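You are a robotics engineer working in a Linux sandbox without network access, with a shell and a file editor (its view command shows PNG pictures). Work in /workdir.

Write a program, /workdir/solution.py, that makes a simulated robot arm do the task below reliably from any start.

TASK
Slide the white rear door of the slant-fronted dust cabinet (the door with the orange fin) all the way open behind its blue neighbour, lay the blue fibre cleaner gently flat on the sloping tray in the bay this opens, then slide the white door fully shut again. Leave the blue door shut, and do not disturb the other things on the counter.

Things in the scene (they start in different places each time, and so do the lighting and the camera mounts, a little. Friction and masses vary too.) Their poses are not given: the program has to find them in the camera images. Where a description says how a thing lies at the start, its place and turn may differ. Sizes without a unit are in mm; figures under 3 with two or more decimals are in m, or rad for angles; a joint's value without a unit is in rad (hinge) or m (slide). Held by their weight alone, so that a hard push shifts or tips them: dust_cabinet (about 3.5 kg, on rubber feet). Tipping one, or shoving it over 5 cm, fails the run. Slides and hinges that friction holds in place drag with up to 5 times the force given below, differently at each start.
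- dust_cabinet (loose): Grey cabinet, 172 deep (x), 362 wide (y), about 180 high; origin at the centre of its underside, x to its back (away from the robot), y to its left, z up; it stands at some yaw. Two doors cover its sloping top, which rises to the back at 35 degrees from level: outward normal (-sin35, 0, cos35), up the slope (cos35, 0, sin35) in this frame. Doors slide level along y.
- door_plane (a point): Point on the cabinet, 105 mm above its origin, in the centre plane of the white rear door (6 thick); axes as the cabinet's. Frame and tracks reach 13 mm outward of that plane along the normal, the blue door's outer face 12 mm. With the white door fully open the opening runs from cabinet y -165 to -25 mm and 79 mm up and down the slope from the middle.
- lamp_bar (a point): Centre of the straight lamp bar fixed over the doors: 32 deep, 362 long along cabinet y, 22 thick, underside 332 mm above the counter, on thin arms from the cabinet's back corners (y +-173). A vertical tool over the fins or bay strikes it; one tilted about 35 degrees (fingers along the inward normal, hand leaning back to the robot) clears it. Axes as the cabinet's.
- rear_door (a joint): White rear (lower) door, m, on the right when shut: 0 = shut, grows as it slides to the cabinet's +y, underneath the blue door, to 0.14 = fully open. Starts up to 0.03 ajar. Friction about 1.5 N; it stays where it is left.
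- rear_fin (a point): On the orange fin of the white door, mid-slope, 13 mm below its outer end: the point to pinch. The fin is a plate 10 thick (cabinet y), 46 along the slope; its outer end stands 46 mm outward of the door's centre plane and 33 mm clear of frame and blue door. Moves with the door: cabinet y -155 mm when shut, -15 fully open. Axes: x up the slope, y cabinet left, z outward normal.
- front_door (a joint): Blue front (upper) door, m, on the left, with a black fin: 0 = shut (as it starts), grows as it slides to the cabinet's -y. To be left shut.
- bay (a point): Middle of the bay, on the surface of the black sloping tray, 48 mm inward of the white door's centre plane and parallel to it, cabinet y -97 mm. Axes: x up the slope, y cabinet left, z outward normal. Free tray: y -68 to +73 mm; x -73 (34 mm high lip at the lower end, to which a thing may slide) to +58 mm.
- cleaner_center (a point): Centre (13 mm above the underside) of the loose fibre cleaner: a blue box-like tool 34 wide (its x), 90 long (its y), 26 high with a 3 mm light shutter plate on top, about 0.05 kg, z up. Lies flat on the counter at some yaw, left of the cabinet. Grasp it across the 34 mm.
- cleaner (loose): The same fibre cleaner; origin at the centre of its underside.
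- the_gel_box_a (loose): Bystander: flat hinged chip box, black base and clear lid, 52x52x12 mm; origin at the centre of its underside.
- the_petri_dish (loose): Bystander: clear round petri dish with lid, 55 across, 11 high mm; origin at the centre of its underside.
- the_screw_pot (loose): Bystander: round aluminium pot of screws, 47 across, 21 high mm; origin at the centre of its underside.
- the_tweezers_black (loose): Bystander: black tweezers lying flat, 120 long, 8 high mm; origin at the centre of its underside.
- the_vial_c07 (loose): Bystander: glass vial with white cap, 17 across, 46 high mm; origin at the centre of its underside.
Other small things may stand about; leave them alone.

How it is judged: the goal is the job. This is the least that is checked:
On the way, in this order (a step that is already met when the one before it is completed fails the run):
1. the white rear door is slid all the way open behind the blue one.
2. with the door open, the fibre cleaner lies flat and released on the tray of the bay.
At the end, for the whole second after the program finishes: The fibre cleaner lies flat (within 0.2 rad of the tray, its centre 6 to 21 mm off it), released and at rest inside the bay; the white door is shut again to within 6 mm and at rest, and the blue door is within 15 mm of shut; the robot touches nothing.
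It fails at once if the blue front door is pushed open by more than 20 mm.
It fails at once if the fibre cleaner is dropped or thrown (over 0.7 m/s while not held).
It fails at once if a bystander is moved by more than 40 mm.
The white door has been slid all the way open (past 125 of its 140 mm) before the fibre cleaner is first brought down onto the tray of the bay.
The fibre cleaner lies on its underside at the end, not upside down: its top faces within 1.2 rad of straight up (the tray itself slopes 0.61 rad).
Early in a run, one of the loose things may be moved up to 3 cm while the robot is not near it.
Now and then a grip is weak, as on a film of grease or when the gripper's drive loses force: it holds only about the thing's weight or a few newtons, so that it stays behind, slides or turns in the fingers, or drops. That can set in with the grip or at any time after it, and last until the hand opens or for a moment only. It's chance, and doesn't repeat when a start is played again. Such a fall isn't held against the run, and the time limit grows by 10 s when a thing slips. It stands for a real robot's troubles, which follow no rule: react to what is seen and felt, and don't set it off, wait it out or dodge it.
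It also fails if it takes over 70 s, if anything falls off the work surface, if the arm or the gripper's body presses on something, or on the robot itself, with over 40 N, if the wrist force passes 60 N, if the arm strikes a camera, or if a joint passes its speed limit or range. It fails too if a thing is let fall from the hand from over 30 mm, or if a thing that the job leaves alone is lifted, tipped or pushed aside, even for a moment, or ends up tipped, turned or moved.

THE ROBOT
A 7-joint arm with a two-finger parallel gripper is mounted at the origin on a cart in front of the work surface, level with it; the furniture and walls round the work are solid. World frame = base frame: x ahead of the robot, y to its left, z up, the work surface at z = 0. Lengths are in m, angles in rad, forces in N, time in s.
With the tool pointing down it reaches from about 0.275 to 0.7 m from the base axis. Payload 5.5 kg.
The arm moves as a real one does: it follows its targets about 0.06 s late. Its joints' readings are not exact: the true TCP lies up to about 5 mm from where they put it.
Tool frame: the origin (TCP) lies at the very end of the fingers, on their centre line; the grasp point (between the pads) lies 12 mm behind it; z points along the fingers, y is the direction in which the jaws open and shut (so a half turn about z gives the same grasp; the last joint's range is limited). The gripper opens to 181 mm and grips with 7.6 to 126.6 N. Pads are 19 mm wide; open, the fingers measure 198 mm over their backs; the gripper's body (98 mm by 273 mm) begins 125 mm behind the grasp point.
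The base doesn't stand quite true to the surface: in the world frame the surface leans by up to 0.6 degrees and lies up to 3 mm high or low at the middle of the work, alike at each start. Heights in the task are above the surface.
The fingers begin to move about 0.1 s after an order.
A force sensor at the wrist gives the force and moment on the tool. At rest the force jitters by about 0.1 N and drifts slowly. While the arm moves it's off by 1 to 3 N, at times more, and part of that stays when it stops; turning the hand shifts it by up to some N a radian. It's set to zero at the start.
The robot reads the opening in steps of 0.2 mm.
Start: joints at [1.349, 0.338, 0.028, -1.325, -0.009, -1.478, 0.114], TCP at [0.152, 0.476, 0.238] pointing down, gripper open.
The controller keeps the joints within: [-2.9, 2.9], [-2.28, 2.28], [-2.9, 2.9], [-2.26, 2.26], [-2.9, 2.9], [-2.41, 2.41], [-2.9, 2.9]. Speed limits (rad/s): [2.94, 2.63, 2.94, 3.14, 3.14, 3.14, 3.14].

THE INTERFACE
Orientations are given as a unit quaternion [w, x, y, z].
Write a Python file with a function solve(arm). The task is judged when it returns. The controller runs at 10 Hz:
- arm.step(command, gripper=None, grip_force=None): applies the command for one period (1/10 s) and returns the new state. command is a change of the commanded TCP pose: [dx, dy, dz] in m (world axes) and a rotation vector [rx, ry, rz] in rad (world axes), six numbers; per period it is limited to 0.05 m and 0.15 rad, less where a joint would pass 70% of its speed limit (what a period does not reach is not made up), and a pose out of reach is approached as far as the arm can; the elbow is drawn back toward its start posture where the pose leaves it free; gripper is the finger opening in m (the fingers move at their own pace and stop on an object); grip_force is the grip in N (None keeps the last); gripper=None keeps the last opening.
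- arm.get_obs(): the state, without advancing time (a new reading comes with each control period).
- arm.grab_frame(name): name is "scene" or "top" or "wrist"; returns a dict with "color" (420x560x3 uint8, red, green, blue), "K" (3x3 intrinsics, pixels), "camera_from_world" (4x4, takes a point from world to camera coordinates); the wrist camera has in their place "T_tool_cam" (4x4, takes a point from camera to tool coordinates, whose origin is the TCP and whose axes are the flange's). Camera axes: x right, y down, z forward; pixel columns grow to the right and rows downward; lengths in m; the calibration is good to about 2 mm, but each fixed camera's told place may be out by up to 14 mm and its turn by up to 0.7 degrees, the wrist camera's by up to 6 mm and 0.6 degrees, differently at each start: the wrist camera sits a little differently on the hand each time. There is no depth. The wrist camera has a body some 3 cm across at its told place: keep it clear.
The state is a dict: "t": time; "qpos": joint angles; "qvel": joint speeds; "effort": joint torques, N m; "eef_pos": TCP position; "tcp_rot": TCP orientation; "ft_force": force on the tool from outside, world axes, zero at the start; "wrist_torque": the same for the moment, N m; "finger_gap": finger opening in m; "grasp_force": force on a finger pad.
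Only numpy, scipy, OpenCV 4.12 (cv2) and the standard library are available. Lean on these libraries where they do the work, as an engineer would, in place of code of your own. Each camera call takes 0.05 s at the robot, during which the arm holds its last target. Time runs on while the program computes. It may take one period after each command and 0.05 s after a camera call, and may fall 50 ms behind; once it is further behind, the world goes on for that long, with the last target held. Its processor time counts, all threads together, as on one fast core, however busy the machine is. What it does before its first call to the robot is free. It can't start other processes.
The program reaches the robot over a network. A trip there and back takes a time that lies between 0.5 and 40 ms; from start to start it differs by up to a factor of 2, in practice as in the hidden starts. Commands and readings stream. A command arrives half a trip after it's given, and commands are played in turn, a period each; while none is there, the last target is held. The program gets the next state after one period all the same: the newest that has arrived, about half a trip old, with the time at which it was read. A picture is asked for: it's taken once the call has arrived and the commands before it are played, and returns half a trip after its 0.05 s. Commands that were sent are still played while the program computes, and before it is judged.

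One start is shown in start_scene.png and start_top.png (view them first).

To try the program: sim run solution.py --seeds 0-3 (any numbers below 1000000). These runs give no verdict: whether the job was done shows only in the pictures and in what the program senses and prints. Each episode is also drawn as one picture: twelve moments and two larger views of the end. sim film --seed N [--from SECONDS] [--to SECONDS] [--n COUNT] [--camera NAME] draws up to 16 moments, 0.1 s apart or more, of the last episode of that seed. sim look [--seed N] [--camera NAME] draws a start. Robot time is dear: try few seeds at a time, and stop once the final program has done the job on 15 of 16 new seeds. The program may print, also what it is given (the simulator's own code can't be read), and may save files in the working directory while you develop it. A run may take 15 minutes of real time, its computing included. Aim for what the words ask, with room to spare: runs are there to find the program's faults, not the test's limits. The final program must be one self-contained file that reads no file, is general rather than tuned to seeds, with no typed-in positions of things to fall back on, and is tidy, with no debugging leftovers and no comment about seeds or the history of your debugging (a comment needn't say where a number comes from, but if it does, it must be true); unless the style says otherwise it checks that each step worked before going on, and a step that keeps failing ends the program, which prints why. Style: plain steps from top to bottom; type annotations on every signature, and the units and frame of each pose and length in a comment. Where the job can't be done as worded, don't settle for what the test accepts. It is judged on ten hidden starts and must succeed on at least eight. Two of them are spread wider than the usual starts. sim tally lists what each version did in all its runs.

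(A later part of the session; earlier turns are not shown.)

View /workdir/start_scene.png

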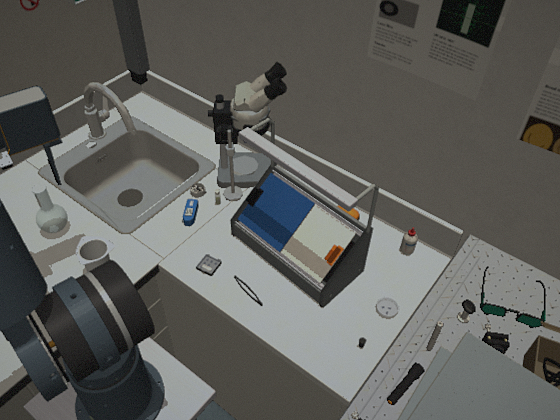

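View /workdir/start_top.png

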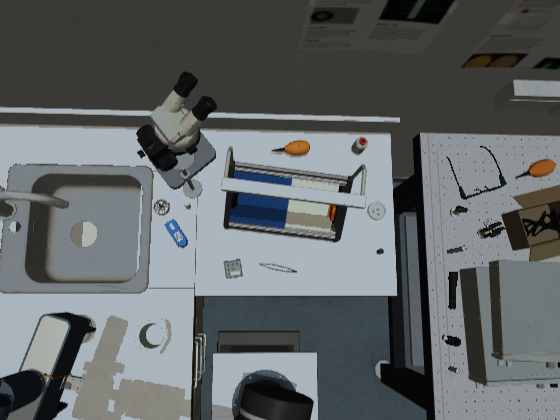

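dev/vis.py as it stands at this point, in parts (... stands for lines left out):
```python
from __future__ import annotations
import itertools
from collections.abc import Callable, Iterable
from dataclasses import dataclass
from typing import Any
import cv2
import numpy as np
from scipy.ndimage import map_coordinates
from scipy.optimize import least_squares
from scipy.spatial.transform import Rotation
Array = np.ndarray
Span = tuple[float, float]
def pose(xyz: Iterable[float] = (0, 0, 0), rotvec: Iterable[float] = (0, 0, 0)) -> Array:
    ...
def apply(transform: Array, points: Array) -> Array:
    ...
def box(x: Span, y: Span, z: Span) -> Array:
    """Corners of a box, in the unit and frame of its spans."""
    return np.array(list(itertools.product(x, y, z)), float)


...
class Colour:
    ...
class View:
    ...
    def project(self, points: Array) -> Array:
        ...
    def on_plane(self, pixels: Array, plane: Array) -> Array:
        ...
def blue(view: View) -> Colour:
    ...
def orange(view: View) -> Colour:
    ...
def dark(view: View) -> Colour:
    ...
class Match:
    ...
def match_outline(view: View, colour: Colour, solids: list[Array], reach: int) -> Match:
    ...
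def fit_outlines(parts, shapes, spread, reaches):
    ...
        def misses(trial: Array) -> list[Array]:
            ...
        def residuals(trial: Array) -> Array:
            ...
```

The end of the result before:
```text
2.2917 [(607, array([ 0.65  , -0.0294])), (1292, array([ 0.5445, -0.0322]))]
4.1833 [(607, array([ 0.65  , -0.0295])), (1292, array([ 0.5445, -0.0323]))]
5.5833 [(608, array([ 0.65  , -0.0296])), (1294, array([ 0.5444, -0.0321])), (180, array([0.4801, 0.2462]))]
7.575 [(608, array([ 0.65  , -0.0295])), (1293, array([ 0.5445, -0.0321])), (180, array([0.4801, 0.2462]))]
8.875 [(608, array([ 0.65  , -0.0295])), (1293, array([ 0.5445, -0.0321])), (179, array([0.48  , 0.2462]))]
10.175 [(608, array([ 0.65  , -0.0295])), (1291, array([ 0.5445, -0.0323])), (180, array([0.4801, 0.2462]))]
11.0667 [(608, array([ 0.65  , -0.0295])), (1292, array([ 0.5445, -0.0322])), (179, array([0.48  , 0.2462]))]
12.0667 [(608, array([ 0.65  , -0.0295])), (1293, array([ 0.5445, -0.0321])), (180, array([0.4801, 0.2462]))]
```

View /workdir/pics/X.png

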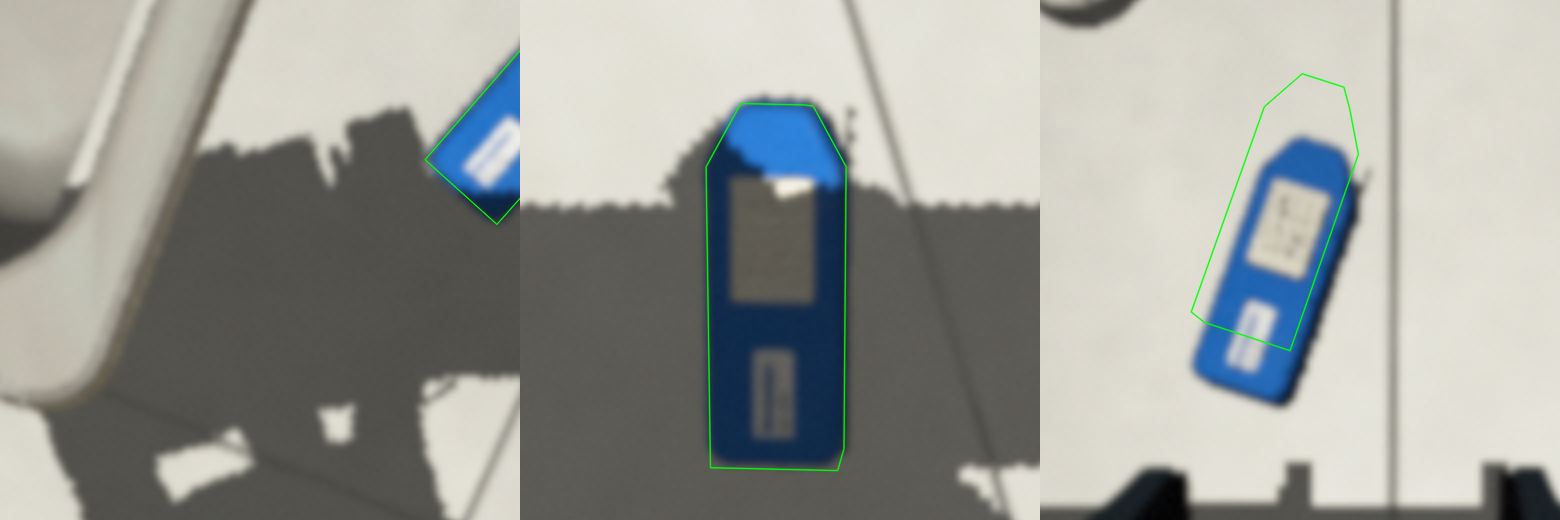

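```bash
cd /workdir; cat > solution.py <<'E'
"""Open the dust cabinet's white door, lay the fibre cleaner on the tray, shut the door.

Lengths are in m, angles in rad, forces in N, times in s. A pose is a 4x4 matrix that takes
points from the frame it names to the frame its comment gives. Frames:
  world    the robot's base: x ahead, y left, z up
  tool     origin at the fingertips: z along the fingers, y along the jaws, x to the wrist camera
  cabinet  origin at the centre of its underside: x to its back, y to its left, z up
  slope    origin in the middle of the white door's centre plane: x up the slope, y left, z outward
  cleaner  origin at the centre of its underside: x along its length to its nose, z up
"""
from __future__ import annotations

import itertools
from collections.abc import Callable, Sequence
from dataclasses import dataclass
from typing import Any

import cv2
import numpy as np
from scipy.ndimage import map_coordinates
from scipy.optimize import least_squares
from scipy.spatial.transform import Rotation

Array = np.ndarray
Span = tuple[float, float]


class StepFailed(Exception):
    """A step of the job did not work; the message says why."""


class GripLost(StepFailed):
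    """The cleaner is no longer between the fingers."""


# ---------------------------------------------------------------- geometry


def pose(xyz: Sequence[float] | Array = (0, 0, 0), rotvec: Sequence[float] | Array = (0, 0, 0)) -> Array:
    """Pose from a position (m) and a rotation vector (rad), both in the parent frame."""
    result = np.eye(4)
    result[:3, :3] = cv2.Rodrigues(np.array(rotvec, float))[0]
    result[:3, 3] = xyz
    return result


def tool_pose(xyz: Sequence[float] | Array, tilt: float = 0.0, yaw: float = 0.0) -> Array:
    """Tool pose at xyz (m, parent frame), fingers along -z, hand leaning to -x by tilt (rad)."""
    return pose(xyz, (0, 0, yaw)) @ pose(rotvec=(0, -tilt, 0)) @ pose(rotvec=(np.pi, 0, 0))


def apply(transform: Array, points: Array) -> Array:
    """Points (m) taken from a pose's own frame to its parent frame."""
    return points @ transform[:3, :3].T + transform[:3, 3]


def relative(frame: Array, other: Array) -> Array:
    """The pose `other` seen from `frame`; both are given in one parent frame."""
    return np.linalg.inv(frame) @ other


def difference(start: Array, end: Array) -> Array:
    """Shift (m) and rotation vector (rad) from one pose to another, in their parent's axes."""
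    turn = Rotation.from_matrix(end[:3, :3] @ start[:3, :3].T)
    return np.r_[end[:3, 3] - start[:3, 3], turn.as_rotvec()]


def displaced(start: Array, change: Array) -> Array:
    """A pose after a shift (m) and a rotation vector (rad), both in its parent's axes."""
    result = pose(rotvec=change[3:]) @ start
    result[:3, 3] = start[:3, 3] + change[:3]
    return result


def heading(frame: Array) -> float:
    """Direction of a pose's x axis about its parent's z axis (rad)."""
    return float(np.arctan2(frame[1, 0], frame[0, 0]))


def box(x: Span, y: Span, z: Span) -> Array:
    """Corners of a box, in the unit and frame of its spans."""
    return np.array(list(itertools.product(x, y, z)), float)


# ---------------------------------------------------------------- shapes and settings

PERIOD = 0.1  # s, one command
ATTEMPTS = 3  # tries at a step before the program gives up

SLOPE_ANGLE = np.radians(35)  # rad, doors and tray from level
SLOPE = pose((0, 0, 0.105), (0, -SLOPE_ANGLE, 0))  # slope frame in the cabinet frame
BLUE_DOOR = box((-0.0815, 0.0815), (-0.0025, 0.165), (0.006, 0.012))  # m, slope frame, visible part
FIN_SHUT_Y = -0.155  # m, slope frame
FIN_SOLIDS = [  # m, slope frame moved along y to the fin: its blade and its foot
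    box((-0.023, 0.023), (-0.005, 0.005), (0.003, 0.043)),
    box((-0.027, 0.027), (-0.009, 0.009), (0.003, 0.006)),
]
DOOR_SHUT, DOOR_OPEN = 0.0, 0.14  # m, travel of the white door along slope y
DOOR_TOLERANCE = 0.0035  # m, from an end of that travel
TRAY = pose((0, -0.097, -0.048))  # middle of the tray's surface in the slope frame
TRAY_X, TRAY_Y = (-0.073, 0.058), (-0.068, 0.073)  # m, free tray, from its middle along slope x and y
CLEANER = np.vstack([  # m, cleaner frame: its body and the tip of its tapered nose
    box((-0.0445, 0.029), (-0.0163, 0.0163), (0.002, 0.024)),
    box((0.0445, 0.0445), (-0.008, 0.008), (0.002, 0.024)),
])
CLEANER_WIDTH = 0.034  # m, cleaner y
CLEANER_TOP = 0.026  # m, cleaner z

SURVEY = tool_pose((-0.10, -0.06, 0.18), tilt=0.35)  # cabinet frame: both doors in the wrist view
FIN_TILT = -0.07  # rad, slope frame: a little more upright than the normal, to spare the elbow
FIN_PINCH_Z, FIN_CLEAR_Z = 0.026, 0.066  # m, slope frame: fingertips on the fin and above it
FIN_GAP, FIN_GRIP = 0.036, 20.0  # m of finger opening; N
AISLE_X, AISLE_END_Y = -0.17, 0.31  # m, cabinet frame: lane along the front, and its left end
CARRY_Z = 0.075  # m, cabinet frame: fingertips over the small things, hand under the lamp
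GRASP_Z = 0.008  # m, cleaner frame: fingertips above its underside
CLEANER_GAP, CLEANER_GRIP = 0.054, 30.0  # m of finger opening; N
LAY_X = -0.018  # m, from the tray's middle along slope x: just short of the lip
BAY_CLEAR_Z = 0.085  # m, above the tray along slope z: a held cleaner is outside the frame


def finger_solids(gap: float) -> list[Array]:
    """The last 50 mm of each finger (m, tool frame) at a finger opening (m)."""
    finger = np.vstack([box((-0.009, 0.009), (0, 0.008), (0, 0)),
                        box((-0.009, 0.009), (0, 0.011), (-0.05, -0.05))])
    return [(finger + (0, gap / 2, 0)) * (1, side, 1) for side in (1, -1)]


def hand_solids(gap: float) -> list[Array]:
    """Parts of the hand that block the wrist view (m, tool frame) at a finger opening (m)."""
    shank = box((-0.013, 0.013), (gap / 2, gap / 2 + 0.022), (-0.137, -0.065))
    body = box((-0.2, 0.022), (-0.137, 0.137), (-0.137, -0.137))
    return [*finger_solids(gap), shank, shank * (1, -1, 1), body]


# ---------------------------------------------------------------- pictures


@dataclass
class View:
    """One picture and the camera that took it."""

    rgb: Array
    intrinsics: Array  # 3x3, pixels
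    from_world: Array  # world frame in the camera frame
    clear: Array  # true at the pixels that the hand does not block

    def project(self, points: Array) -> Array:
        """Pixels of points (m, world frame)."""
        rays = apply(self.from_world, points) @ self.intrinsics.T
        return rays[:, :2] / rays[:, 2:]

    def on_plane(self, pixels: Array, plane: Array) -> Array:
        """Where pixels' rays meet z = 0 of a pose (world frame); m, in that pose's frame."""
        camera = np.linalg.inv(self.from_world @ plane)
        rays = np.c_[pixels, np.ones(len(pixels))] @ np.linalg.inv(self.intrinsics).T @ camera[:3, :3].T
        return camera[:3, 3] - rays * camera[2, 3] / rays[:, 2:]

    def covered_by(self, solids: list[Array], margin: int) -> Array:
        """Mask of the pixels within margin (pixels) of convex solids (m, world frame)."""
        mask = np.zeros(self.clear.shape, np.uint8)
        for solid in solids:
            cv2.fillConvexPoly(mask, cv2.convexHull(self.project(solid).round().astype(np.int32)), 1)
        return cv2.dilate(mask, np.ones((2 * margin + 1, 2 * margin + 1), np.uint8)) > 0


@dataclass
class Colour:
    """Where one colour shows in a view."""

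    view: View
    mask: Array  # true at the pixels of that colour
    strength: Array  # falls across the colour's border; places the border within a pixel

    def blobs(self) -> list[Array]:
        """Convex outlines (pixels) of the patches of this colour, largest first."""
        contours, _ = cv2.findContours(self.mask.astype(np.uint8), cv2.RETR_EXTERNAL, cv2.CHAIN_APPROX_SIMPLE)
        hulls = sorted(map(cv2.convexHull, contours), key=cv2.contourArea, reverse=True)
        return [hull[:, 0] for hull in hulls if cv2.contourArea(hull) > 40]


def hue_mask(view: View, hues: tuple[int, int]) -> Array:
    """Mask of the strongly coloured pixels within a range of OpenCV hues."""
    hsv = cv2.cvtColor(cv2.GaussianBlur(view.rgb, (3, 3), 0.7), cv2.COLOR_RGB2HSV)
    return (cv2.inRange(hsv, (hues[0], 120, 25), (hues[1], 255, 255)) > 0) & view.clear


def blue(view: View) -> Colour:
    return Colour(view, hue_mask(view, (100, 120)), view.rgb[..., 2].astype(np.float32) - view.rgb[..., 0])


def orange(view: View) -> Colour:
    return Colour(view, hue_mask(view, (4, 20)), view.rgb[..., 0].astype(np.float32) - view.rgb[..., 2])


def dark(view: View) -> Colour:
    grey = cv2.cvtColor(view.rgb, cv2.COLOR_RGB2GRAY).astype(np.float32)
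    return Colour(view, grey < 0.36 * np.percentile(grey, 75), -grey)


@dataclass
class Match:
    """Spots on a model's outline, each paired with a spot on a colour's border."""

    weights: Array  # each spot as a mix of the model's corners
    normals: Array  # outward directions in the picture
    pixels: Array  # the paired spots on the border
    visible: int  # spots that should have found a border


def outline_spots(corners: Array, sizes: list[int]) -> tuple[Array, Array]:
    """Weights and normals of spots round convex solids, from their corners (pixels) and counts."""
    firsts = np.cumsum([0, *sizes])
    hulls = [a + cv2.convexHull(corners[a:b], returnPoints=False)[:, 0] for a, b in itertools.pairwise(firsts)]
    unit = np.eye(len(corners))
    weights, normals = [], []
    for hull in hulls:
        others = [corners[other] for other in hulls if other is not hull]
        for a, b in zip(hull, np.roll(hull, -1)):
            edge = corners[b] - corners[a]
            length = float(np.hypot(*edge))
            for share in np.linspace(0, 1, min(int(length / 3), 24) + 2)[1:-1]:
                spot = (corners[a] + share * edge).tolist()
                if all(cv2.pointPolygonTest(other, spot, False) < 0 for other in others):
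                    weights.append((1 - share) * unit[a] + share * unit[b])
                    normals.append([edge[1] / length, -edge[0] / length])
    return np.reshape(weights, (-1, len(corners))), np.reshape(normals, (-1, 2))


def match_outline(colour: Colour, solids: list[Array], reach: int) -> Match:
    """Pair the outline of solids (m, world frame) with the nearest border within reach (pixels)."""
    view, corners = colour.view, np.vstack(solids)
    weights, normals = outline_spots(view.project(corners).astype(np.float32), [len(s) for s in solids])
    spots = view.project(weights @ corners)
    offsets = np.arange(-reach - 3, reach + 3.1, 0.5)  # pixels along each normal
    middles = offsets[:-1] + 0.25
    scan = (spots[:, None] + offsets[:, None] * normals[:, None]).T[::-1]
    inside = map_coordinates(colour.mask, scan, order=0).T
    clear = map_coordinates(view.clear, scan, order=0).T
    strength = map_coordinates(colour.strength, scan, order=1).T
    leaving = inside[:, :-1] & ~inside[:, 1:] & clear[:, 1:] & (abs(middles) <= reach)
    border = middles[np.where(leaving, abs(middles), np.inf).argmin(axis=1)]
    fall = np.maximum(-np.diff(strength), 0) ** 2 * (abs(middles - border[:, None]) <= 2.5)
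    found = leaving.any(axis=1) & (fall.sum(axis=1) > 0)
    shift = fall[found] @ middles / fall[found].sum(axis=1)
    return Match(weights[found], normals[found], spots[found] + shift[:, None] * normals[found],
                 int(clear[:, len(offsets) // 2].sum()))


def fit_outlines(colours: list[Colour], model: Callable[[Array], list[list[Array]]],
                 spread: Sequence[float], reaches: Sequence[int]) -> tuple[Array, float]:
    """Find the parameters that lay a model's outlines on the borders of colours.

    model gives convex solids (m, world frame) for each colour; spread is how far each parameter
    may be from zero; reaches (pixels) narrow the search pass by pass. Also returns the share of
    the visible outline that agrees with the picture, for the colour that fits worst.
    """
    def misses(trial: Array) -> list[Array]:
        return [((colour.view.project(match.weights @ np.vstack(solids)) - match.pixels) * match.normals).sum(1)
                for colour, match, solids in zip(colours, matches, model(trial * spread))]

    def residuals(trial: Array) -> Array:
        return np.r_[np.arcsinh(np.concatenate(misses(trial)) * 4 / reach), trial]

    best = np.zeros(len(spread))
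    for reach in reaches:
        matches = [match_outline(colour, solids, reach) for colour, solids in zip(colours, model(best * spread))]
        best = least_squares(residuals, best, method="lm", ftol=1e-3, max_nfev=12 * (len(spread) + 1)).x
    agreement = min((abs(miss) < 1.5).sum() / max(match.visible, 12) for miss, match in zip(misses(best), matches))
    return best * spread, float(agreement)


def fit_pose(colour: Colour, solids: list[Array], guess: Array, spread: Sequence[float],
             reaches: Sequence[int]) -> tuple[Array, float]:
    """Pose (world frame) and agreement of rigid solids (m, own frame), starting from a guess.

    spread is the guess's uncertainty along (m) and about (rad) its own three axes.
    """
    def model(change: Array) -> list[list[Array]]:
        placed = guess @ pose(change[:3], change[3:])
        return [[apply(placed, solid) for solid in solids]]

    change, agreement = fit_outlines([colour], model, spread, reaches)
    return guess @ pose(change[:3], change[3:]), agreement


# ---------------------------------------------------------------- the robot


class Robot:
    """The arm, its gripper and its cameras. All poses are in the world frame."""

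    def __init__(self, arm: Any) -> None:
        self.arm = arm
        self.state = arm.get_obs()
        self.target = self.tool  # last commanded tool pose
        self.camera_mount = np.eye(4)  # tool frame: from the wrist camera's told place to its true one
        self.carrying = False

    @property
    def tool(self) -> Array:
        """Measured tool pose."""
        turn = Rotation.from_quat(self.state["tcp_rot"], scalar_first=True)
        return pose(self.state["eef_pos"], turn.as_rotvec())

    @property
    def force(self) -> Array:
        """Outside force on the tool (N, world axes)."""
        return np.array(self.state["ft_force"])

    @property
    def gap(self) -> float:
        """Finger opening (m)."""
        return float(self.state["finger_gap"])

    def send(self, change: Array, gap: float | None = None, grip: float | None = None) -> None:
        """Play one command (m and rad, world axes; m; N) and watch what is being carried."""
        self.state = self.arm.step(change, gripper=gap, grip_force=grip)
        if self.carrying and self.gap < CLEANER_WIDTH / 2:
            self.carrying = False
            raise GripLost("the cleaner slipped out of the fingers")

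    def step_to(self, target: Array) -> None:
        """Command a nearby tool pose for one period."""
        change, self.target = difference(self.target, target), target
        self.send(change)

    def wait(self, periods: int) -> None:
        for _ in range(periods):
            self.send(np.zeros(6))

    def move(self, goal: Array, speed: float = 0.3, limit: float = 20.0) -> None:
        """Go straight to a tool pose at up to speed (m/s); back off if the force grows by limit (N)."""
        start, resting = self.target, self.force
        change = difference(start, goal)
        duration = 1.5 * max(np.linalg.norm(change[:3]) / speed, np.linalg.norm(change[3:]) / 1.2, 0.25)
        phase = np.linspace(0, 1, int(np.ceil(duration / PERIOD)) + 1)
        path = [displaced(start, change * share) for share in 3 * phase ** 2 - 2 * phase ** 3]
        for index in range(1, len(path)):
            self.step_to(path[index])
            if np.linalg.norm(self.force - resting) > limit:
                for earlier in path[index - 1::-1][:5]:
                    self.step_to(earlier)
                raise StepFailed("the hand met something in its way")

    def settle(self) -> None:
        """Let the arm come to rest, and make up what it fell short of its target."""
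        self.wait(2)
        for _ in range(4):
            error = difference(self.tool, self.target)
            if np.linalg.norm(error[:3]) < 0.0025 and np.linalg.norm(error[3:]) < 0.01:
                return
            self.send(0.8 * error)
            self.wait(2)
        raise StepFailed("the arm cannot reach the pose it needs")

    def set_fingers(self, gap: float, grip: float | None = None) -> None:
        """Order a finger opening (m) and grip (N), and wait until the fingers stop."""
        self.send(np.zeros(6), gap, grip)
        self.wait(1)
        for _ in range(15):
            before = self.gap
            self.wait(1)
            if abs(self.gap - before) < 0.0005 or abs(self.gap - gap) < 0.002:
                return

    def fixed_view(self, name: str) -> View:
        frame = self.arm.grab_frame(name)
        return View(frame["color"], frame["K"], frame["camera_from_world"], np.ones(frame["color"].shape[:2], bool))

    def wrist_view(self) -> View:
        frame = self.arm.grab_frame("wrist")
        self.state = self.arm.get_obs()
        camera = self.tool @ self.camera_mount @ frame["T_tool_cam"]
        view = View(frame["color"], frame["K"], np.linalg.inv(camera), np.ones(frame["color"].shape[:2], bool))
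        view.clear = ~view.covered_by([apply(self.tool, solid) for solid in hand_solids(self.gap)], margin=3)
        return view


# ---------------------------------------------------------------- finding things


@dataclass
class Cabinet:
    """What is known of the cabinet; every look at it renews this."""

    frame: Array  # cabinet frame in the world frame
    door: float = DOOR_SHUT  # m, how far the white door is open

    @property
    def slope(self) -> Array:
        """Slope frame in the world frame."""
        return self.frame @ SLOPE

    @property
    def tray(self) -> Array:
        """Middle of the tray's surface, with the slope's axes, in the world frame."""
        return self.slope @ TRAY


def calibrate_wrist_camera(robot: Robot) -> None:
    """Find how the wrist camera sits on the hand from where it sees the fingers."""
    for _ in range(ATTEMPTS):
        view = robot.wrist_view()
        view.clear[:] = True
        fingers, agreement = fit_pose(dark(view), finger_solids(robot.gap), robot.tool,
                                      (0.003, 0.003, 0.003, 0.005, 0.005, 0.005), (12, 6, 3, 3))
        if agreement > 0.5:
            robot.camera_mount = relative(fingers, robot.tool)
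            return
        robot.move(pose((0.03, -0.03, 0)) @ robot.target)  # m, world axes: to another background
        robot.settle()
    raise StepFailed("the wrist camera cannot make out the fingers")


def find_cabinet(robot: Robot) -> Cabinet:
    """Place the cabinet to a few centimetres from its blue door in the scene camera."""
    colour = blue(robot.fixed_view("scene"))
    door = apply(SLOPE, BLUE_DOOR)  # m, cabinet frame
    middle = door.mean(axis=0)
    for blob in colour.blobs()[:3]:
        spot = colour.view.on_plane(np.array([cv2.minAreaRect(blob)[0]]), pose((0, 0, middle[2])))[0]
        fits = [fit_pose(colour, [door], pose(spot, (0, 0, yaw)) @ pose(middle * (-1, -1, 0)),
                         (0.03, 0.03, 0.002, 0.002, 0.002, 0.3), (12, 6, 3)) for yaw in (-0.3, 0.3)]
        frame, agreement = max(fits, key=lambda fit: fit[1])
        if agreement > 0.5:
            return Cabinet(frame)
    raise StepFailed("the scene camera does not show the cabinet's blue door")


def measure_cabinet(view: View, cabinet: Cabinet) -> None:
    """Renew the cabinet's pose and the white door's travel from the blue door and the fin."""
    door_colour, fin_colour = blue(view), orange(view)
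    guess = pose(cabinet.frame[:3, 3] * (1, 1, 0), (0, 0, heading(cabinet.frame)))
    spread = (0.02, 0.02, 0.004, 0.005, 0.005, 0.05)
    guess, _ = fit_pose(door_colour, [apply(SLOPE, BLUE_DOOR)], guess, (0.03, 0.03, 0.002, 0.001, 0.001, 0.05),
                        (40, 16, 6))
    halfway_up_fin = guess @ SLOPE @ pose((0, FIN_SHUT_Y, 0.02))
    spots = [view.on_plane(np.array([cv2.minAreaRect(blob)[0]]), halfway_up_fin)[0] for blob in fin_colour.blobs()]
    travels = [y for x, y, _ in spots if abs(x) < 0.03 and DOOR_SHUT - 0.02 < y < DOOR_OPEN + 0.02]
    if not travels:
        raise StepFailed("the wrist camera does not show the orange fin")

    def model(change: Array) -> list[list[Array]]:
        slope = guess @ pose(change[:3], change[3:6]) @ SLOPE
        fin = slope @ pose((0, FIN_SHUT_Y + travels[0] + change[6], 0))
        return [[apply(slope, BLUE_DOOR)], [apply(fin, solid) for solid in FIN_SOLIDS]]

    change, agreement = fit_outlines([door_colour, fin_colour], model, (*spread, 0.01), (8, 4, 3))
    if agreement < 0.5:
        raise StepFailed("the doors do not look as they should in the wrist camera")
    cabinet.frame = guess @ pose(change[:3], change[3:6])
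    cabinet.door = float(travels[0] + change[6])


def cleaner_colour(view: View, cabinet: Cabinet) -> Colour:
    """The blue in a view that is not the blue door."""
    colour = blue(view)
    door = view.covered_by([apply(cabinet.slope, BLUE_DOOR)], margin=10)
    colour.mask &= ~door
    return colour


def spot_cleaner(colour: Colour, support: Array) -> Array | None:
    """Rough pose (world frame) of a cleaner-sized patch on z = 0 of a support (world frame)."""
    for blob in colour.blobs():
        outline = colour.view.on_plane(blob, support @ pose((0, 0, 0.02)))[:, :2].astype(np.float32)
        centre, sides, degrees = cv2.minAreaRect(outline)
        yaw = np.radians(degrees if sides[0] > sides[1] else degrees + 90)
        spot = support @ pose((*centre, 0), (0, 0, yaw))
        if 0.015 < min(sides) < 0.065 and 0.05 < max(sides) < 0.12 and np.hypot(*spot[:2, 3]) < 0.8:
            return spot
    return None


def measure_cleaner(view: View, cabinet: Cabinet, support: Array, tilt_spread: float) -> Array | None:
    """Pose (world frame) of the cleaner lying on a support (world frame) within tilt_spread (rad)."""
    colour = cleaner_colour(view, cabinet)
    spot = spot_cleaner(colour, support)
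    if spot is None:
        return None
    fits = [fit_pose(colour, [CLEANER], spot @ pose(rotvec=(0, 0, yaw)),
                     (0.02, 0.02, 0.002, 0.005, tilt_spread, 0.2), (14, 6, 3, 3)) for yaw in (0, np.pi)]
    cleaner, agreement = max(fits, key=lambda fit: fit[1])
    return cleaner if agreement > 0.6 else None


def measure_held_cleaner(robot: Robot, cabinet: Cabinet, expected: Array) -> Array | None:
    """Pose (tool frame) of the cleaner between the fingers, near an expected pose (tool frame)."""
    colour = cleaner_colour(robot.wrist_view(), cabinet)
    cleaner, agreement = fit_pose(colour, [CLEANER], robot.tool @ expected,
                                  (0.01, 0.002, 0.004, 0.005, 0.1, 0.01), (20, 8, 3, 3))
    return relative(robot.tool, cleaner) if agreement > 0.6 else None


# ---------------------------------------------------------------- the door


def over_fin(cabinet: Cabinet, height: float) -> Array:
    """Tool pose (world frame) in line with the fin, fingertips at a height (m, slope z)."""
    return cabinet.slope @ tool_pose((0, FIN_SHUT_Y + cabinet.door, height), FIN_TILT)


def survey_cabinet(robot: Robot, cabinet: Cabinet) -> None:
    """Measure the cabinet from in front of the lamp."""
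    robot.send(np.zeros(6), FIN_GAP)
    robot.move(cabinet.frame @ SURVEY, speed=0.4)
    robot.settle()
    measure_cabinet(robot.wrist_view(), cabinet)


def line_up_with_fin(robot: Robot, cabinet: Cabinet) -> None:
    """Bring the open fingers just above the fin, and see that they are."""
    for _ in range(ATTEMPTS):
        robot.send(np.zeros(6), FIN_GAP)
        robot.move(over_fin(cabinet, FIN_CLEAR_Z), speed=0.2)
        robot.settle()
        measure_cabinet(robot.wrist_view(), cabinet)
        if np.linalg.norm(difference(robot.tool, over_fin(cabinet, FIN_CLEAR_Z))[:3]) < 0.007:
            return
    raise StepFailed("the fingers cannot be lined up with the fin")


def drag_to_stop(robot: Robot, cabinet: Cabinet, end: float) -> None:
    """Drag the pinched door toward an end of its travel (m) until its stop is felt."""
    axes, resting = cabinet.slope[:3, :3], robot.force
    direction = np.sign(end - cabinet.door)
    start_y = relative(cabinet.slope, robot.target)[1, 3]
    distance = direction * (FIN_SHUT_Y + end - start_y)  # m still to go along slope y
    stride, drags = 0.0, [0.0]  # m per period; N against the motion
    while distance > -0.006:
        stride = min(stride + 0.002, 0.009, max(0.001, 0.3 * (distance - 0.003)))
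        force = (robot.force - resting) @ axes  # N, slope axes
        drag = -direction * force[1]
        if distance > 0.006:
            drags.append(drag)
        if drag > 18.0 or (distance < 0.006 and drag > np.median(drags) + 4.0):
            robot.step_to(pose(axes @ (0, -direction * 0.001, 0)) @ robot.target)
            return
        shift = np.clip((force - np.clip(force, -2.5, 2.5)) * 1e-4, -0.0006, 0.0006)  # m: yield to the tracks
        shift[1] = direction * stride
        robot.step_to(pose(axes @ shift) @ robot.target)
        distance -= stride


def slide_door(robot: Robot, cabinet: Cabinet, end: float) -> None:
    """Pinch the fin and slide the white door to an end of its travel (m)."""
    for _ in range(ATTEMPTS):
        line_up_with_fin(robot, cabinet)
        lead = pose(cabinet.slope[:3, 1] * 0.001 * np.sign(end - cabinet.door))  # m: pinch away from the stop
        robot.move(lead @ over_fin(cabinet, FIN_PINCH_Z), speed=0.08, limit=8.0)
        robot.set_fingers(0.0, FIN_GRIP)
        if 0.007 < robot.gap < 0.014:
            drag_to_stop(robot, cabinet, end)
        robot.set_fingers(FIN_GAP)
        robot.move(pose(cabinet.slope[:3, 2] * (FIN_CLEAR_Z - FIN_PINCH_Z)) @ robot.target, speed=0.12)
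        robot.settle()
        measure_cabinet(robot.wrist_view(), cabinet)
        print(f"{robot.state['t']:.1f} s: the white door is {cabinet.door * 1000:.1f} mm open")
        if abs(cabinet.door - end) < DOOR_TOLERANCE:
            return
    raise StepFailed(f"the white door stays {abs(cabinet.door - end) * 1000:.0f} mm from its stop")


# ---------------------------------------------------------------- the cleaner


def in_aisle(cabinet: Cabinet, y: float, yaw: float = 0.0) -> Array:
    """Upright tool pose (world frame) in front of the cabinet, at y (m) and yaw (rad) in its frame."""
    return cabinet.frame @ tool_pose((AISLE_X, y, CARRY_Z), yaw=yaw)


def before_bay(cabinet: Cabinet) -> Array:
    """Half-tilted tool pose (world frame) over the cabinet's front edge, between aisle and bay."""
    return cabinet.frame @ tool_pose((-0.115, TRAY[1, 3], 0.105), tilt=0.3)


def over_tray(cabinet: Cabinet, height: float) -> Array:
    """Tool pose (world frame) over the cleaner's place, at a height (m) above the tray."""
    return cabinet.tray @ tool_pose((LAY_X, 0, height))


def grasp_pose(cabinet: Cabinet, cleaner: Array, height: float) -> Array:
    """Upright tool pose (world frame) across the cleaner (world frame), at a height (m) above its underside."""
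    lying = relative(cabinet.frame, cleaner)
    yaw = (heading(lying) + 0.3) % np.pi - 0.3  # rad, cabinet frame: wrist camera away from the cabinet
    return cabinet.frame @ tool_pose(lying[:3, 3] + (0, 0, height), yaw=yaw)


def find_cleaner(robot: Robot, cabinet: Cabinet) -> Array:
    """Rough pose (world frame) of the cleaner on the counter, from the fixed cameras."""
    for name in ("top", "scene"):
        cleaner = spot_cleaner(cleaner_colour(robot.fixed_view(name), cabinet), cabinet.frame)
        if cleaner is not None:
            return cleaner
    raise StepFailed("no camera shows the cleaner on the counter")


def pick_cleaner(robot: Robot, cabinet: Cabinet, cleaner: Array) -> Array:
    """Lift the cleaner from about a pose (world frame); returns its pose in the tool frame."""
    hover = grasp_pose(cabinet, cleaner, CARRY_Z)
    robot.send(np.zeros(6), CLEANER_GAP)
    robot.move(in_aisle(cabinet, AISLE_END_Y, heading(relative(cabinet.frame, hover))), speed=0.4)
    robot.move(hover)
    robot.settle()
    cleaner = measure_cleaner(robot.wrist_view(), cabinet, cabinet.frame, 0.005)
    if cleaner is None:
        raise StepFailed("the wrist camera does not show the cleaner")
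    robot.move(grasp_pose(cabinet, cleaner, CARRY_Z))
    robot.settle()
    cleaner = measure_cleaner(robot.wrist_view(), cabinet, cabinet.frame, 0.005)
    robot.move(grasp_pose(cabinet, cleaner, GRASP_Z), speed=0.08, limit=6.0)
    robot.settle()
    robot.set_fingers(0.0, CLEANER_GRIP)
    held = relative(robot.tool, cleaner)
    robot.carrying = True
    print(held[:3,3], measure_held_cleaner(robot, cabinet, held))
    robot.move(grasp_pose(cabinet, cleaner, CARRY_Z), speed=0.15)
    return held


def lower_until_contact(robot: Robot, depth: float) -> bool:
    """Creep along the fingers by at most depth (m); true if a support was felt."""
    resting = robot.force
    for _ in range(int(depth / 0.001)):
        robot.step_to(robot.target @ pose((0, 0, 0.001)))
        if (resting - robot.force) @ robot.target[:3, 2] > 3.0:
            return True
    return False


def solve(arm: Any) -> None:
    robot = Robot(arm)
    try:
        calibrate_wrist_camera(robot)
        cabinet = find_cabinet(robot)
        survey_cabinet(robot, cabinet)
        slide_door(robot, cabinet, DOOR_OPEN)
        cleaner = find_cleaner(robot, cabinet)
        robot.move(cabinet.frame @ tool_pose((AISLE_X, 0.05, 0.13), tilt=0.1))
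        held = pick_cleaner(robot, cabinet, cleaner)
        robot.move(in_aisle(cabinet, AISLE_END_Y, heading(relative(cabinet.frame, robot.target))))
        robot.move(in_aisle(cabinet, TRAY[1, 3]))
        robot.move(before_bay(cabinet))
        robot.move(over_tray(cabinet, BAY_CLEAR_Z), speed=0.12)
        robot.settle()
        measure_cabinet(robot.wrist_view(), cabinet)
        print(measure_held_cleaner(robot, cabinet, held))
        robot.move(over_tray(cabinet, GRASP_Z + 0.006), speed=0.08, limit=6.0)
        robot.settle()
        print(lower_until_contact(robot, 0.016), relative(cabinet.tray, robot.tool)[:3, 3])
        robot.carrying = False
        robot.set_fingers(CLEANER_GAP)
        robot.move(over_tray(cabinet, 0.114), speed=0.15)
        robot.settle()
        print(relative(cabinet.tray, measure_cleaner(robot.wrist_view(), cabinet, cabinet.tray, 0.1)))
        slide_door(robot, cabinet, DOOR_SHUT)
    except StepFailed as reason:
        print(f"Stopped: {reason}.")
E
cat > dev/wrap.py <<'E'
import pickle,sys,types,traceback,numpy as np
np.set_printoptions(precision=4,suppress=True,linewidth=150)
S=types.ModuleType('solution');sys.modules['solution']=S
exec(compile(open('/workdir/solution.py').read(),'solution.py','exec'),S.__dict__)
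class A:
    def __init__(s,a): s.a=a;s.log=[];s.fr=[];s.ev=[]
    def step(s,c,gripper=None,grip_force=None):
        o=s.a.step(c,gripper=gripper,grip_force=grip_force);s.log.append((np.array(c),gripper,o));return o
    def get_obs(s): return s.a.get_obs()
    def grab_frame(s,n):
        f=s.a.grab_frame(n);s.fr.append((n,f,s.a.get_obs()));return f
def solve(arm):
    a=A(arm);f0=S.fit_outlines;ag=[]
    def fo(colours,model,spread,reaches):
        x,g=f0(colours,model,spread,reaches)
        a.ev.append((len(a.fr)-1,[colours[0].view.project(s) for p in model(x) for s in p],g));return x,g
    S.fit_outlines=fo
    m0=S.measure_cabinet;cabs=[]
    def mc(v,c):
        m0(v,c);cabs.append((a.fr[-1][2]['t'],*c.frame[:3,3],*S.Rotation.from_matrix(c.frame[:3,:3]).as_rotvec(),c.door))
    S.measure_cabinet=mc
    try: S.solve(a)
    except Exception: print(traceback.format_exc())
    for n in('top','scene'): a.grab_frame(n)
    k=int(a.fr[0][1]['color'].sum())%100000
    Q=np.array([o['qpos'] for _,_,o in a.log])
    print('log',k,'q4min %.3f q7 %.2f %.2f'%(Q[:,3].min(),Q[:,6].min(),Q[:,6].max()),'cab',np.array(cabs[0][1:]) if cabs else '','shift',(np.array(cabs[-1])-cabs[0])[[1,2,6]] if cabs else '')
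    pickle.dump((a.log,a.fr,a.ev,cabs),open(f'/workdir/data/r{k}.pkl','wb'))
E
cat > dev/show.py <<'E'
import pickle,sys,cv2,numpy as np
np.set_printoptions(precision=4,suppress=True,linewidth=170)
log,fr,ev,cabs=pickle.load(open(f'/workdir/data/r{sys.argv[1]}.pkl','rb'))
if len(sys.argv)>2:
    for c,g,o in log:
        if float(sys.argv[2])<=o['t']<=float(sys.argv[3]): print('%.1f'%o['t'],(c[:3]*1000).round(1),g,(o['eef_pos']*1000).round(1),o['ft_force'].round(1),'%.1f %.1f'%(o['finger_gap']*1000,o['grasp_force']),o['qpos'].round(2))
    sys.exit()
print(np.array(cabs))
L=[]
for i,(n,f,o) in enumerate(fr):
    im=f['color'][...,::-1].copy();E=[e for e in ev if e[0]==i]
    for e in ([E[-1]] if E and len(E[-1][1])==3 else sorted(E,key=lambda e:-e[2])[:1]):
        for s in e[1]: cv2.polylines(im,[cv2.convexHull((s*16).astype(np.int32))],True,(0,255,0),1,cv2.LINE_AA,4)
    cv2.putText(im,'%d t=%.1f '%(i,o['t'])+' '.join('%.2f'%e[2] for e in E),(5,18),0,.55,(0,0,255),2);L.append(im[:310])
while len(L)%4:L.append(L[0]*0)
cv2.imwrite('/workdir/pics/X.png',np.vstack([np.hstack(L[i:i+4]) for i in range(0,len(L),4)]))
E
sim run dev/wrap.py --seeds 3
```

```text
seed 3: ran (5.8 s)
  peaks (forces smoothed over 0.04 s; joint_speed as a share of its limit): {'wrist_N': 1.81, 'joint_speed': 0.42}
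  printed:
    Stopped: the doors do not look as they should in the wrist camera.
    log 53420 q4min -1.967 q7 -0.99 0.21 cab [ 0.5757 -0.0965  0.0005  0.0071 -0.0004  0.0222  0.0235] shift [0. 0. 0.]
seed 3 drawn, picture: /workdir/pics/film_10_3.png
1 run
```

```bash
cd /workdir; python3 dev/show.py 53420; python3 dev/show.py 53420 2 6
```

View /workdir/pics/X.png

```text
[[ 3.1917  0.5757 -0.0965  0.0005  0.0071 -0.0004  0.0222  0.0235]]
2.0 [ 16.4 -31.9  -2.9] None [376.   33.6 196.7] [-1.9 -0.1 -0.3] 36.1 0.0 [ 0.96 -0.08 -0.61 -1.96 -0.09 -1.   -0.02]
2.1 [ 15.5 -30.2  -2.8] None [392.1   2.5 193.9] [-0.5 -0.6  0.6] 36.1 0.0 [ 0.88 -0.03 -0.67 -1.93 -0.02 -0.96 -0.12]
2.2 [ 14.4 -28.1  -2.6] None [407.3 -27.8 191.1] [ 0.4 -1.1  0.2] 36.1 0.0 [ 0.78  0.04 -0.71 -1.9   0.07 -0.93 -0.23]
2.3 [ 13.1 -25.6  -2.4] None [420.9 -56.2 187.9] [ 1.7  1.4 -0.2] 36.1 0.0 [ 0.67  0.1  -0.73 -1.87  0.15 -0.91 -0.34]
2.4 [ 11.7 -22.7  -2.1] None [432.4 -84.5 185.4] [ 0.  -2.4  0.8] 36.1 0.0 [ 0.54  0.15 -0.72 -1.83  0.22 -0.9  -0.43]
2.5 [ 10.  -19.4  -1.8] None [ 443.2 -106.7  183.6] [-0.8 -1.3 -0. ] 36.1 0.0 [ 0.44  0.19 -0.7  -1.81  0.27 -0.9  -0.49]
2.6 [  8.1 -15.8  -1.5] None [ 452.9 -124.4  182.2] [ 1.2 -0.9 -1.4] 36.1 0.0 [ 0.35  0.21 -0.67 -1.79  0.31 -0.89 -0.53]
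2.7 [  6.  -11.7  -1.1] None [ 460.3 -138.7  181.2] [ 0.9 -0.9 -0.3] 36.1 0.0 [ 0.28  0.23 -0.64 -1.77  0.33 -0.89 -0.55]
2.8 [ 3.8 -7.3 -0.7] None [ 465.6 -149.1  180.3] [ 0.2 -0.6 -0.1] 36.1 0.0 [ 0.23  0.24 -0.62 -1.76  0.35 -0.89 -0.57]
2.9 [ 1.3 -2.5 -0.2] None [ 468.8 -154.7  179.8] [-0.3 -1.5 -0.8] 36.1 0.0 [ 0.2   0.25 -0.6  -1.75  0.35 -0.89 -0.57]
3.0 [0. 0. 0.] None [ 472.  -153.7  179.1] [-0.4 -1.1 -0.5] 36.1 0.0 [ 0.19  0.25 -0.59 -1.75  0.35 -0.89 -0.57]
3.1 [0. 0. 0.] None [ 474.5 -152.1  179. ] [-0.3  0.1 -0.6] 36.1 0.0 [ 0.18  0.24 -0.57 -1.75  0.34 -0.88 -0.56]
3.3 [0. 0. 0.] 0.036 [ 476.8 -152.4  181.4] [-0.4 -0.3 -0.5] 36.1 0.0 [ 0.17  0.24 -0.56 -1.75  0.33 -0.88 -0.56]
3.4 [ 2.8 -3.3 -0.9] None [ 479.2 -154.8  182.9] [-0.2  0.1  0.3] 36.1 0.0 [ 0.15  0.23 -0.54 -1.75  0.33 -0.88 -0.55]
3.5 [ 7.4 -8.7 -2.4] None [ 483.1 -160.   181.9] [-0.5  0.6 -0.4] 36.1 0.0 [ 0.12  0.23 -0.52 -1.76  0.33 -0.86 -0.58]
3.6 [ 10.5 -12.2  -3.4] None [ 491.9 -169.4  181.4] [-0.5  0.8  0.7] 36.1 0.0 [ 0.07  0.23 -0.5  -1.76  0.37 -0.84 -0.63]
3.7 [ 12.  -14.   -3.9] None [ 502.9 -183.1  179.1] [0.2 0.4 0.5] 36.1 0.0 [-0.01  0.24 -0.47 -1.76  0.41 -0.81 -0.7 ]
3.8 [ 12.  -14.   -3.9] None [ 514.4 -198.   174.8] [ 0.3  0.6 -0.2] 36.1 0.0 [-0.09  0.26 -0.43 -1.76  0.47 -0.78 -0.79]
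3.9 [ 10.5 -12.2  -3.4] None [ 525.4 -212.3  170.3] [-0.1 -0.4 -0.4] 36.1 0.0 [-0.17  0.27 -0.39 -1.76  0.53 -0.75 -0.87]
4.0 [ 7.4 -8.7 -2.4] None [ 534.2 -224.2  166.3] [ 0.4 -1.4 -0.4] 36.1 0.0 [-0.23  0.29 -0.36 -1.76  0.58 -0.73 -0.94]
4.1 [ 2.8 -3.3 -0.9] None [ 539.9 -232.   163.8] [-0.2 -1.3 -0.4] 36.1 0.0 [-0.28  0.29 -0.33 -1.76  0.61 -0.72 -0.98]
4.2 [0. 0. 0.] None [ 541.6 -233.6  162.3] [ 0.1 -1.1 -0.3] 36.1 0.0 [-0.3   0.3  -0.31 -1.77  0.61 -0.72 -0.99]
4.3 [0. 0. 0.] None [ 541.6 -230.5  160. ] [ 0.3 -0.2 -0.1] 36.1 0.0 [-0.3   0.3  -0.31 -1.77  0.61 -0.72 -0.99]
```

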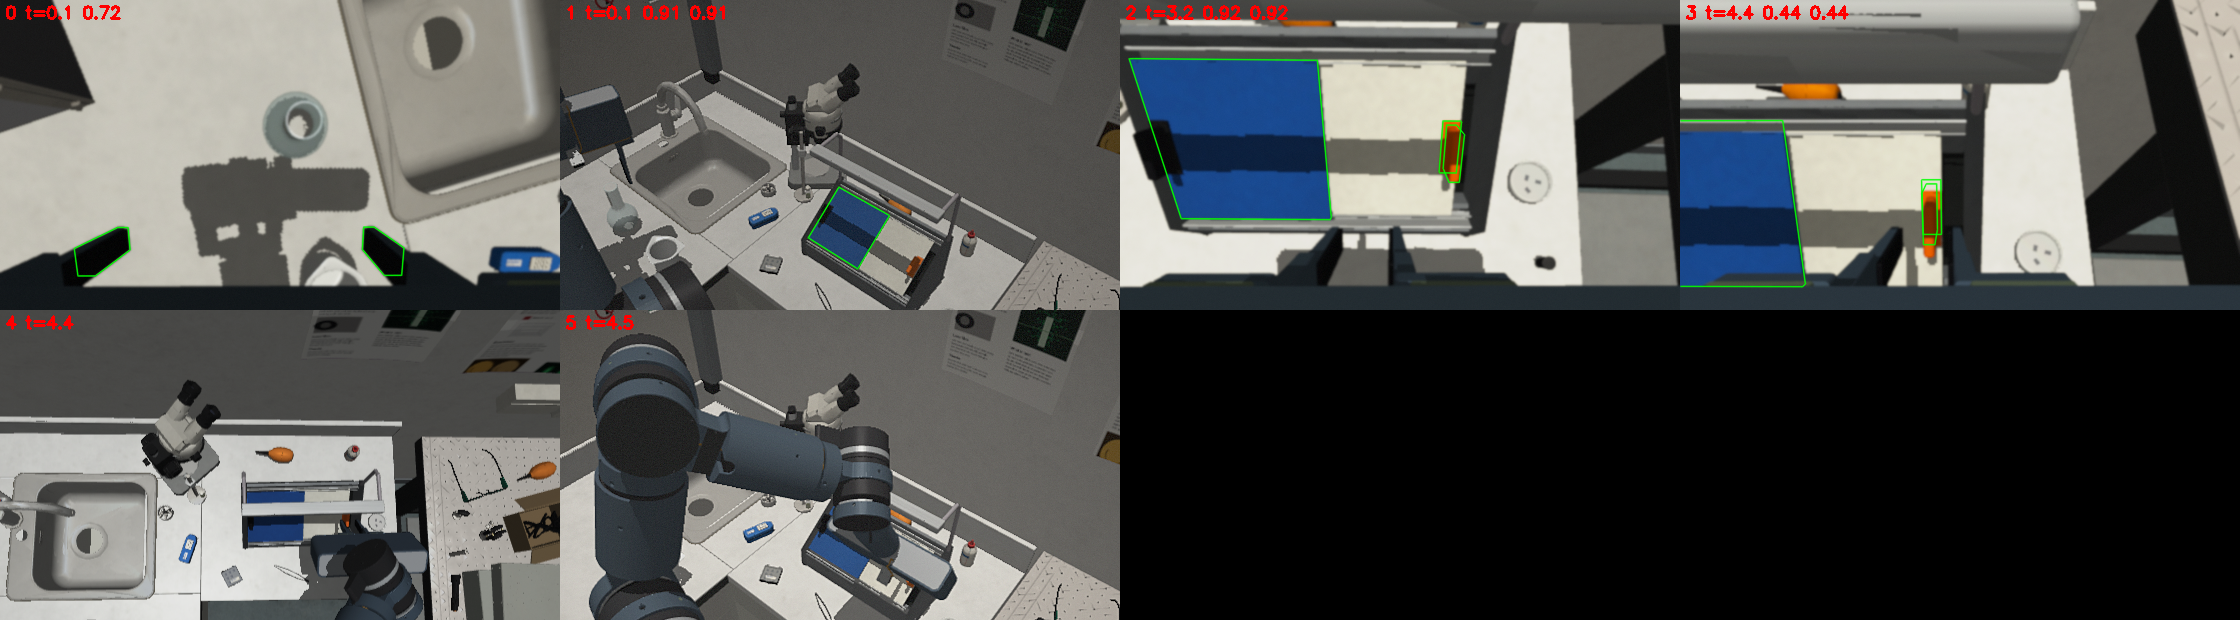

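```bash
cd /workdir; python3 - <<'E'
import re
s=open('solution.py').read()
s=s.replace("""    shank = box((-0.013, 0.013), (gap / 2, gap / 2 + 0.022), (-0.137, -0.065))
    body = box((-0.2, 0.022), (-0.137, 0.137), (-0.137, -0.137))
""","""    shank = box((-0.012, 0.012), (gap / 2, gap / 2 + 0.016), (-0.137, -0.05))
    body = box((-0.2, 0.028), (-0.137, 0.137), (-0.137, -0.137))
""")
open('solution.py','w').write(s)
E
cat > dev/off.py <<'E'
import sys,pickle;sys.path.insert(0,'/workdir')
from solution import *
import solution as S
np.set_printoptions(precision=4,suppress=True,linewidth=170)
class Fake:
    def __init__(s,k): s.log,s.fr,s.ev,s.cabs=pickle.load(open(f'/workdir/data/r{k}.pkl','rb'));s.i=0
    def get_obs(s): return s.fr[s.i][2]
    def grab_frame(s,n): return s.fr[s.i][1]
def start(k):
    a=Fake(k);r=Robot(a);calibrate_wrist_camera(r);a.i=1;c=find_cabinet(r);return a,r,c
if __name__=='__main__':
    a,r,c=start(53420);L=[];print(c)
    for a.i in (2,3):
        v=r.wrist_view();im=v.rgb[...,::-1].copy();im[~v.clear,2]=120;L.append(cv2.resize(im[:320],None,fx=2,fy=2))
        try: measure_cabinet(v,c);print(c)
        except StepFailed as e: print(e)
    cv2.imwrite('pics/X.png',np.vstack(L))
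E
python3 dev/off.py
```

View /workdir/pics/X.png

```text
Cabinet(frame=array([[ 0.9996, -0.0279, -0.    ,  0.5736],
       [ 0.0279,  0.9996,  0.0001, -0.0908],
       [ 0.    , -0.0001,  1.    ,  0.0001],
       [ 0.    ,  0.    ,  0.    ,  1.    ]]), door=0.0)
Cabinet(frame=array([[ 0.9998, -0.0222, -0.0003,  0.5757],
       [ 0.0222,  0.9997, -0.0071, -0.0965],
       [ 0.0004,  0.0071,  1.    ,  0.0005],
       [ 0.    ,  0.    ,  0.    ,  1.    ]]), door=0.023467027603924343)
Cabinet(frame=array([[ 0.9999, -0.0152, -0.0015,  0.5761],
       [ 0.0152,  0.9999, -0.0025, -0.0943],
       [ 0.0015,  0.0025,  1.    , -0.0035],
       [ 0.    ,  0.    ,  0.    ,  1.    ]]), door=0.021737751662935473)
```

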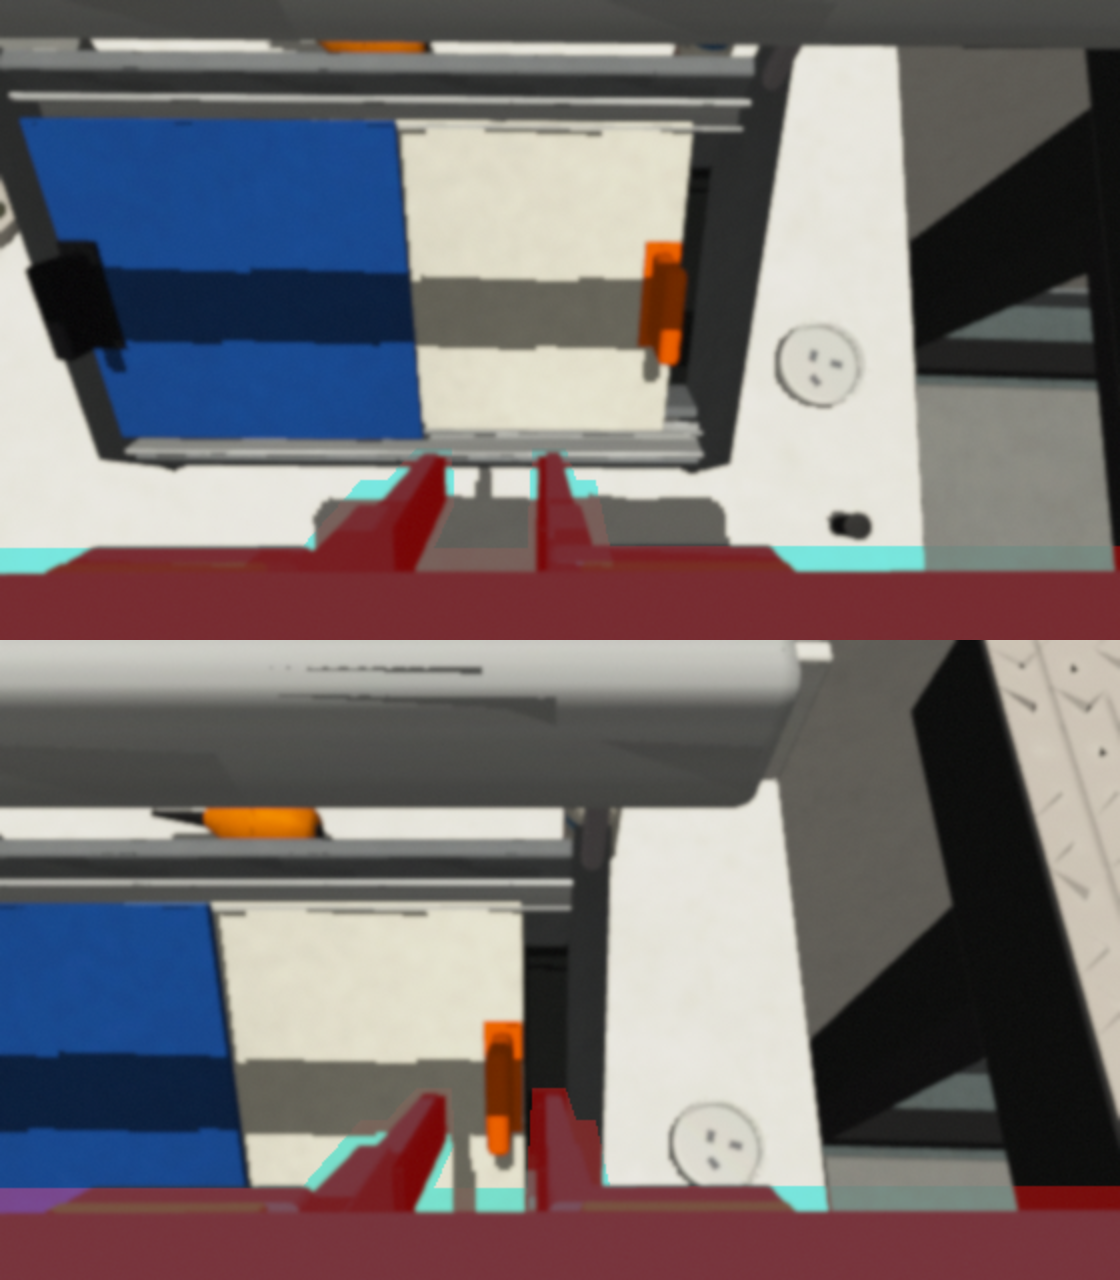

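```bash
cd /workdir; python3 - <<'E'
import sys;sys.path.insert(0,'dev')
from off import *
a,r,c=start(53420);a.i=2;v=r.wrist_view();measure_cabinet(v,c)
print(v.on_plane(np.array([[280,21.]]),c.frame@pose((0,0,.332))))
a.i=3;v=r.wrist_view();print(v.on_plane(np.array([[280,82.5]]),c.frame@pose((0,0,.332))),v.on_plane(np.array([[280,29.]]),c.frame@pose((0,0,.350))))
s=open('solution.py').read()
s=s.replace('''def measure_cabinet(view: View, cabinet: Cabinet) -> None:
    """Renew the cabinet's pose and the white door's travel from the blue door and the fin."""
    door_colour, fin_colour = blue(view), orange(view)
    guess = pose(cabinet.frame[:3, 3] * (1, 1, 0), (0, 0, heading(cabinet.frame)))
    spread = (0.02, 0.02, 0.004, 0.005, 0.005, 0.05)
    guess, _ = fit_pose(door_colour, [apply(SLOPE, BLUE_DOOR)], guess, (0.03, 0.03, 0.002, 0.001, 0.001, 0.05),
                        (40, 16, 6))
''','''def measure_cabinet(view: View, cabinet: Cabinet, spread: Sequence[float] = CLOSE_SPREAD) -> None:
    """Renew the cabinet's pose, known to a spread, and the white door's travel from a wrist view."""
    door_colour, fin_colour = blue(view), orange(view)
    guess, _ = fit_pose(door_colour, [apply(SLOPE, BLUE_DOOR)], cabinet.frame,
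                        (*spread[:2], 1e-4, 1e-4, 1e-4, spread[5]), (40, 16, 6))
''')
s=s.replace('''    robot.settle()
    measure_cabinet(robot.wrist_view(), cabinet)


def line_up''','''    robot.settle()
    measure_cabinet(robot.wrist_view(), cabinet, SURVEY_SPREAD)


def line_up''')
s=s.replace('''FIN_TILT =''','''SURVEY_SPREAD = (0.03, 0.03, 0.004, 0.004, 0.004, 0.05)  # m along and rad about the cabinet's axes
CLOSE_SPREAD = (0.01, 0.01, 0.0002, 0.0002, 0.0002, 0.002)  # the same, for a close view of part of it
FIN_TILT =''')
open('solution.py','w').write(s)
s=open('dev/wrap.py').read().replace("def mc(v,c):","def mc(v,c,*k):").replace("m0(v,c)","m0(v,c,*k)");open('dev/wrap.py','w').write(s)
E
sim run dev/wrap.py --seeds 3
```

```text
[[-0.0365 -0.074   0.    ]]
[[-0.038  -0.1533  0.    ]] [[-0.0396 -0.153   0.    ]]
seed 3: ran (20.53 s)
  peaks (forces smoothed over 0.04 s; joint_speed as a share of its limit): {'wrist_N': 19.63, 'joint_speed': 0.42}
  printed:
    10.1 s: the white door is 140.8 mm open
    [-0.0017  0.0009  0.0073] [[-0.9999 -0.002  -0.0101 -0.0007]
     [-0.002   1.     -0.0017  0.0002]
     [ 0.0101 -0.0017 -0.9999  0.0072]
     [ 0.      0.      0.      1.    ]]
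    Stopped: the hand met something in its way.
    log 53420 q4min -2.008 q7 -2.22 0.21 cab [ 0.5756 -0.0966  0.0007  0.006  -0.0003  0.0218  0.0235] shift [-0.0045  0.0044 -0.0042]
seed 3 drawn, picture: /workdir/pics/film_11_3.png
1 run
```

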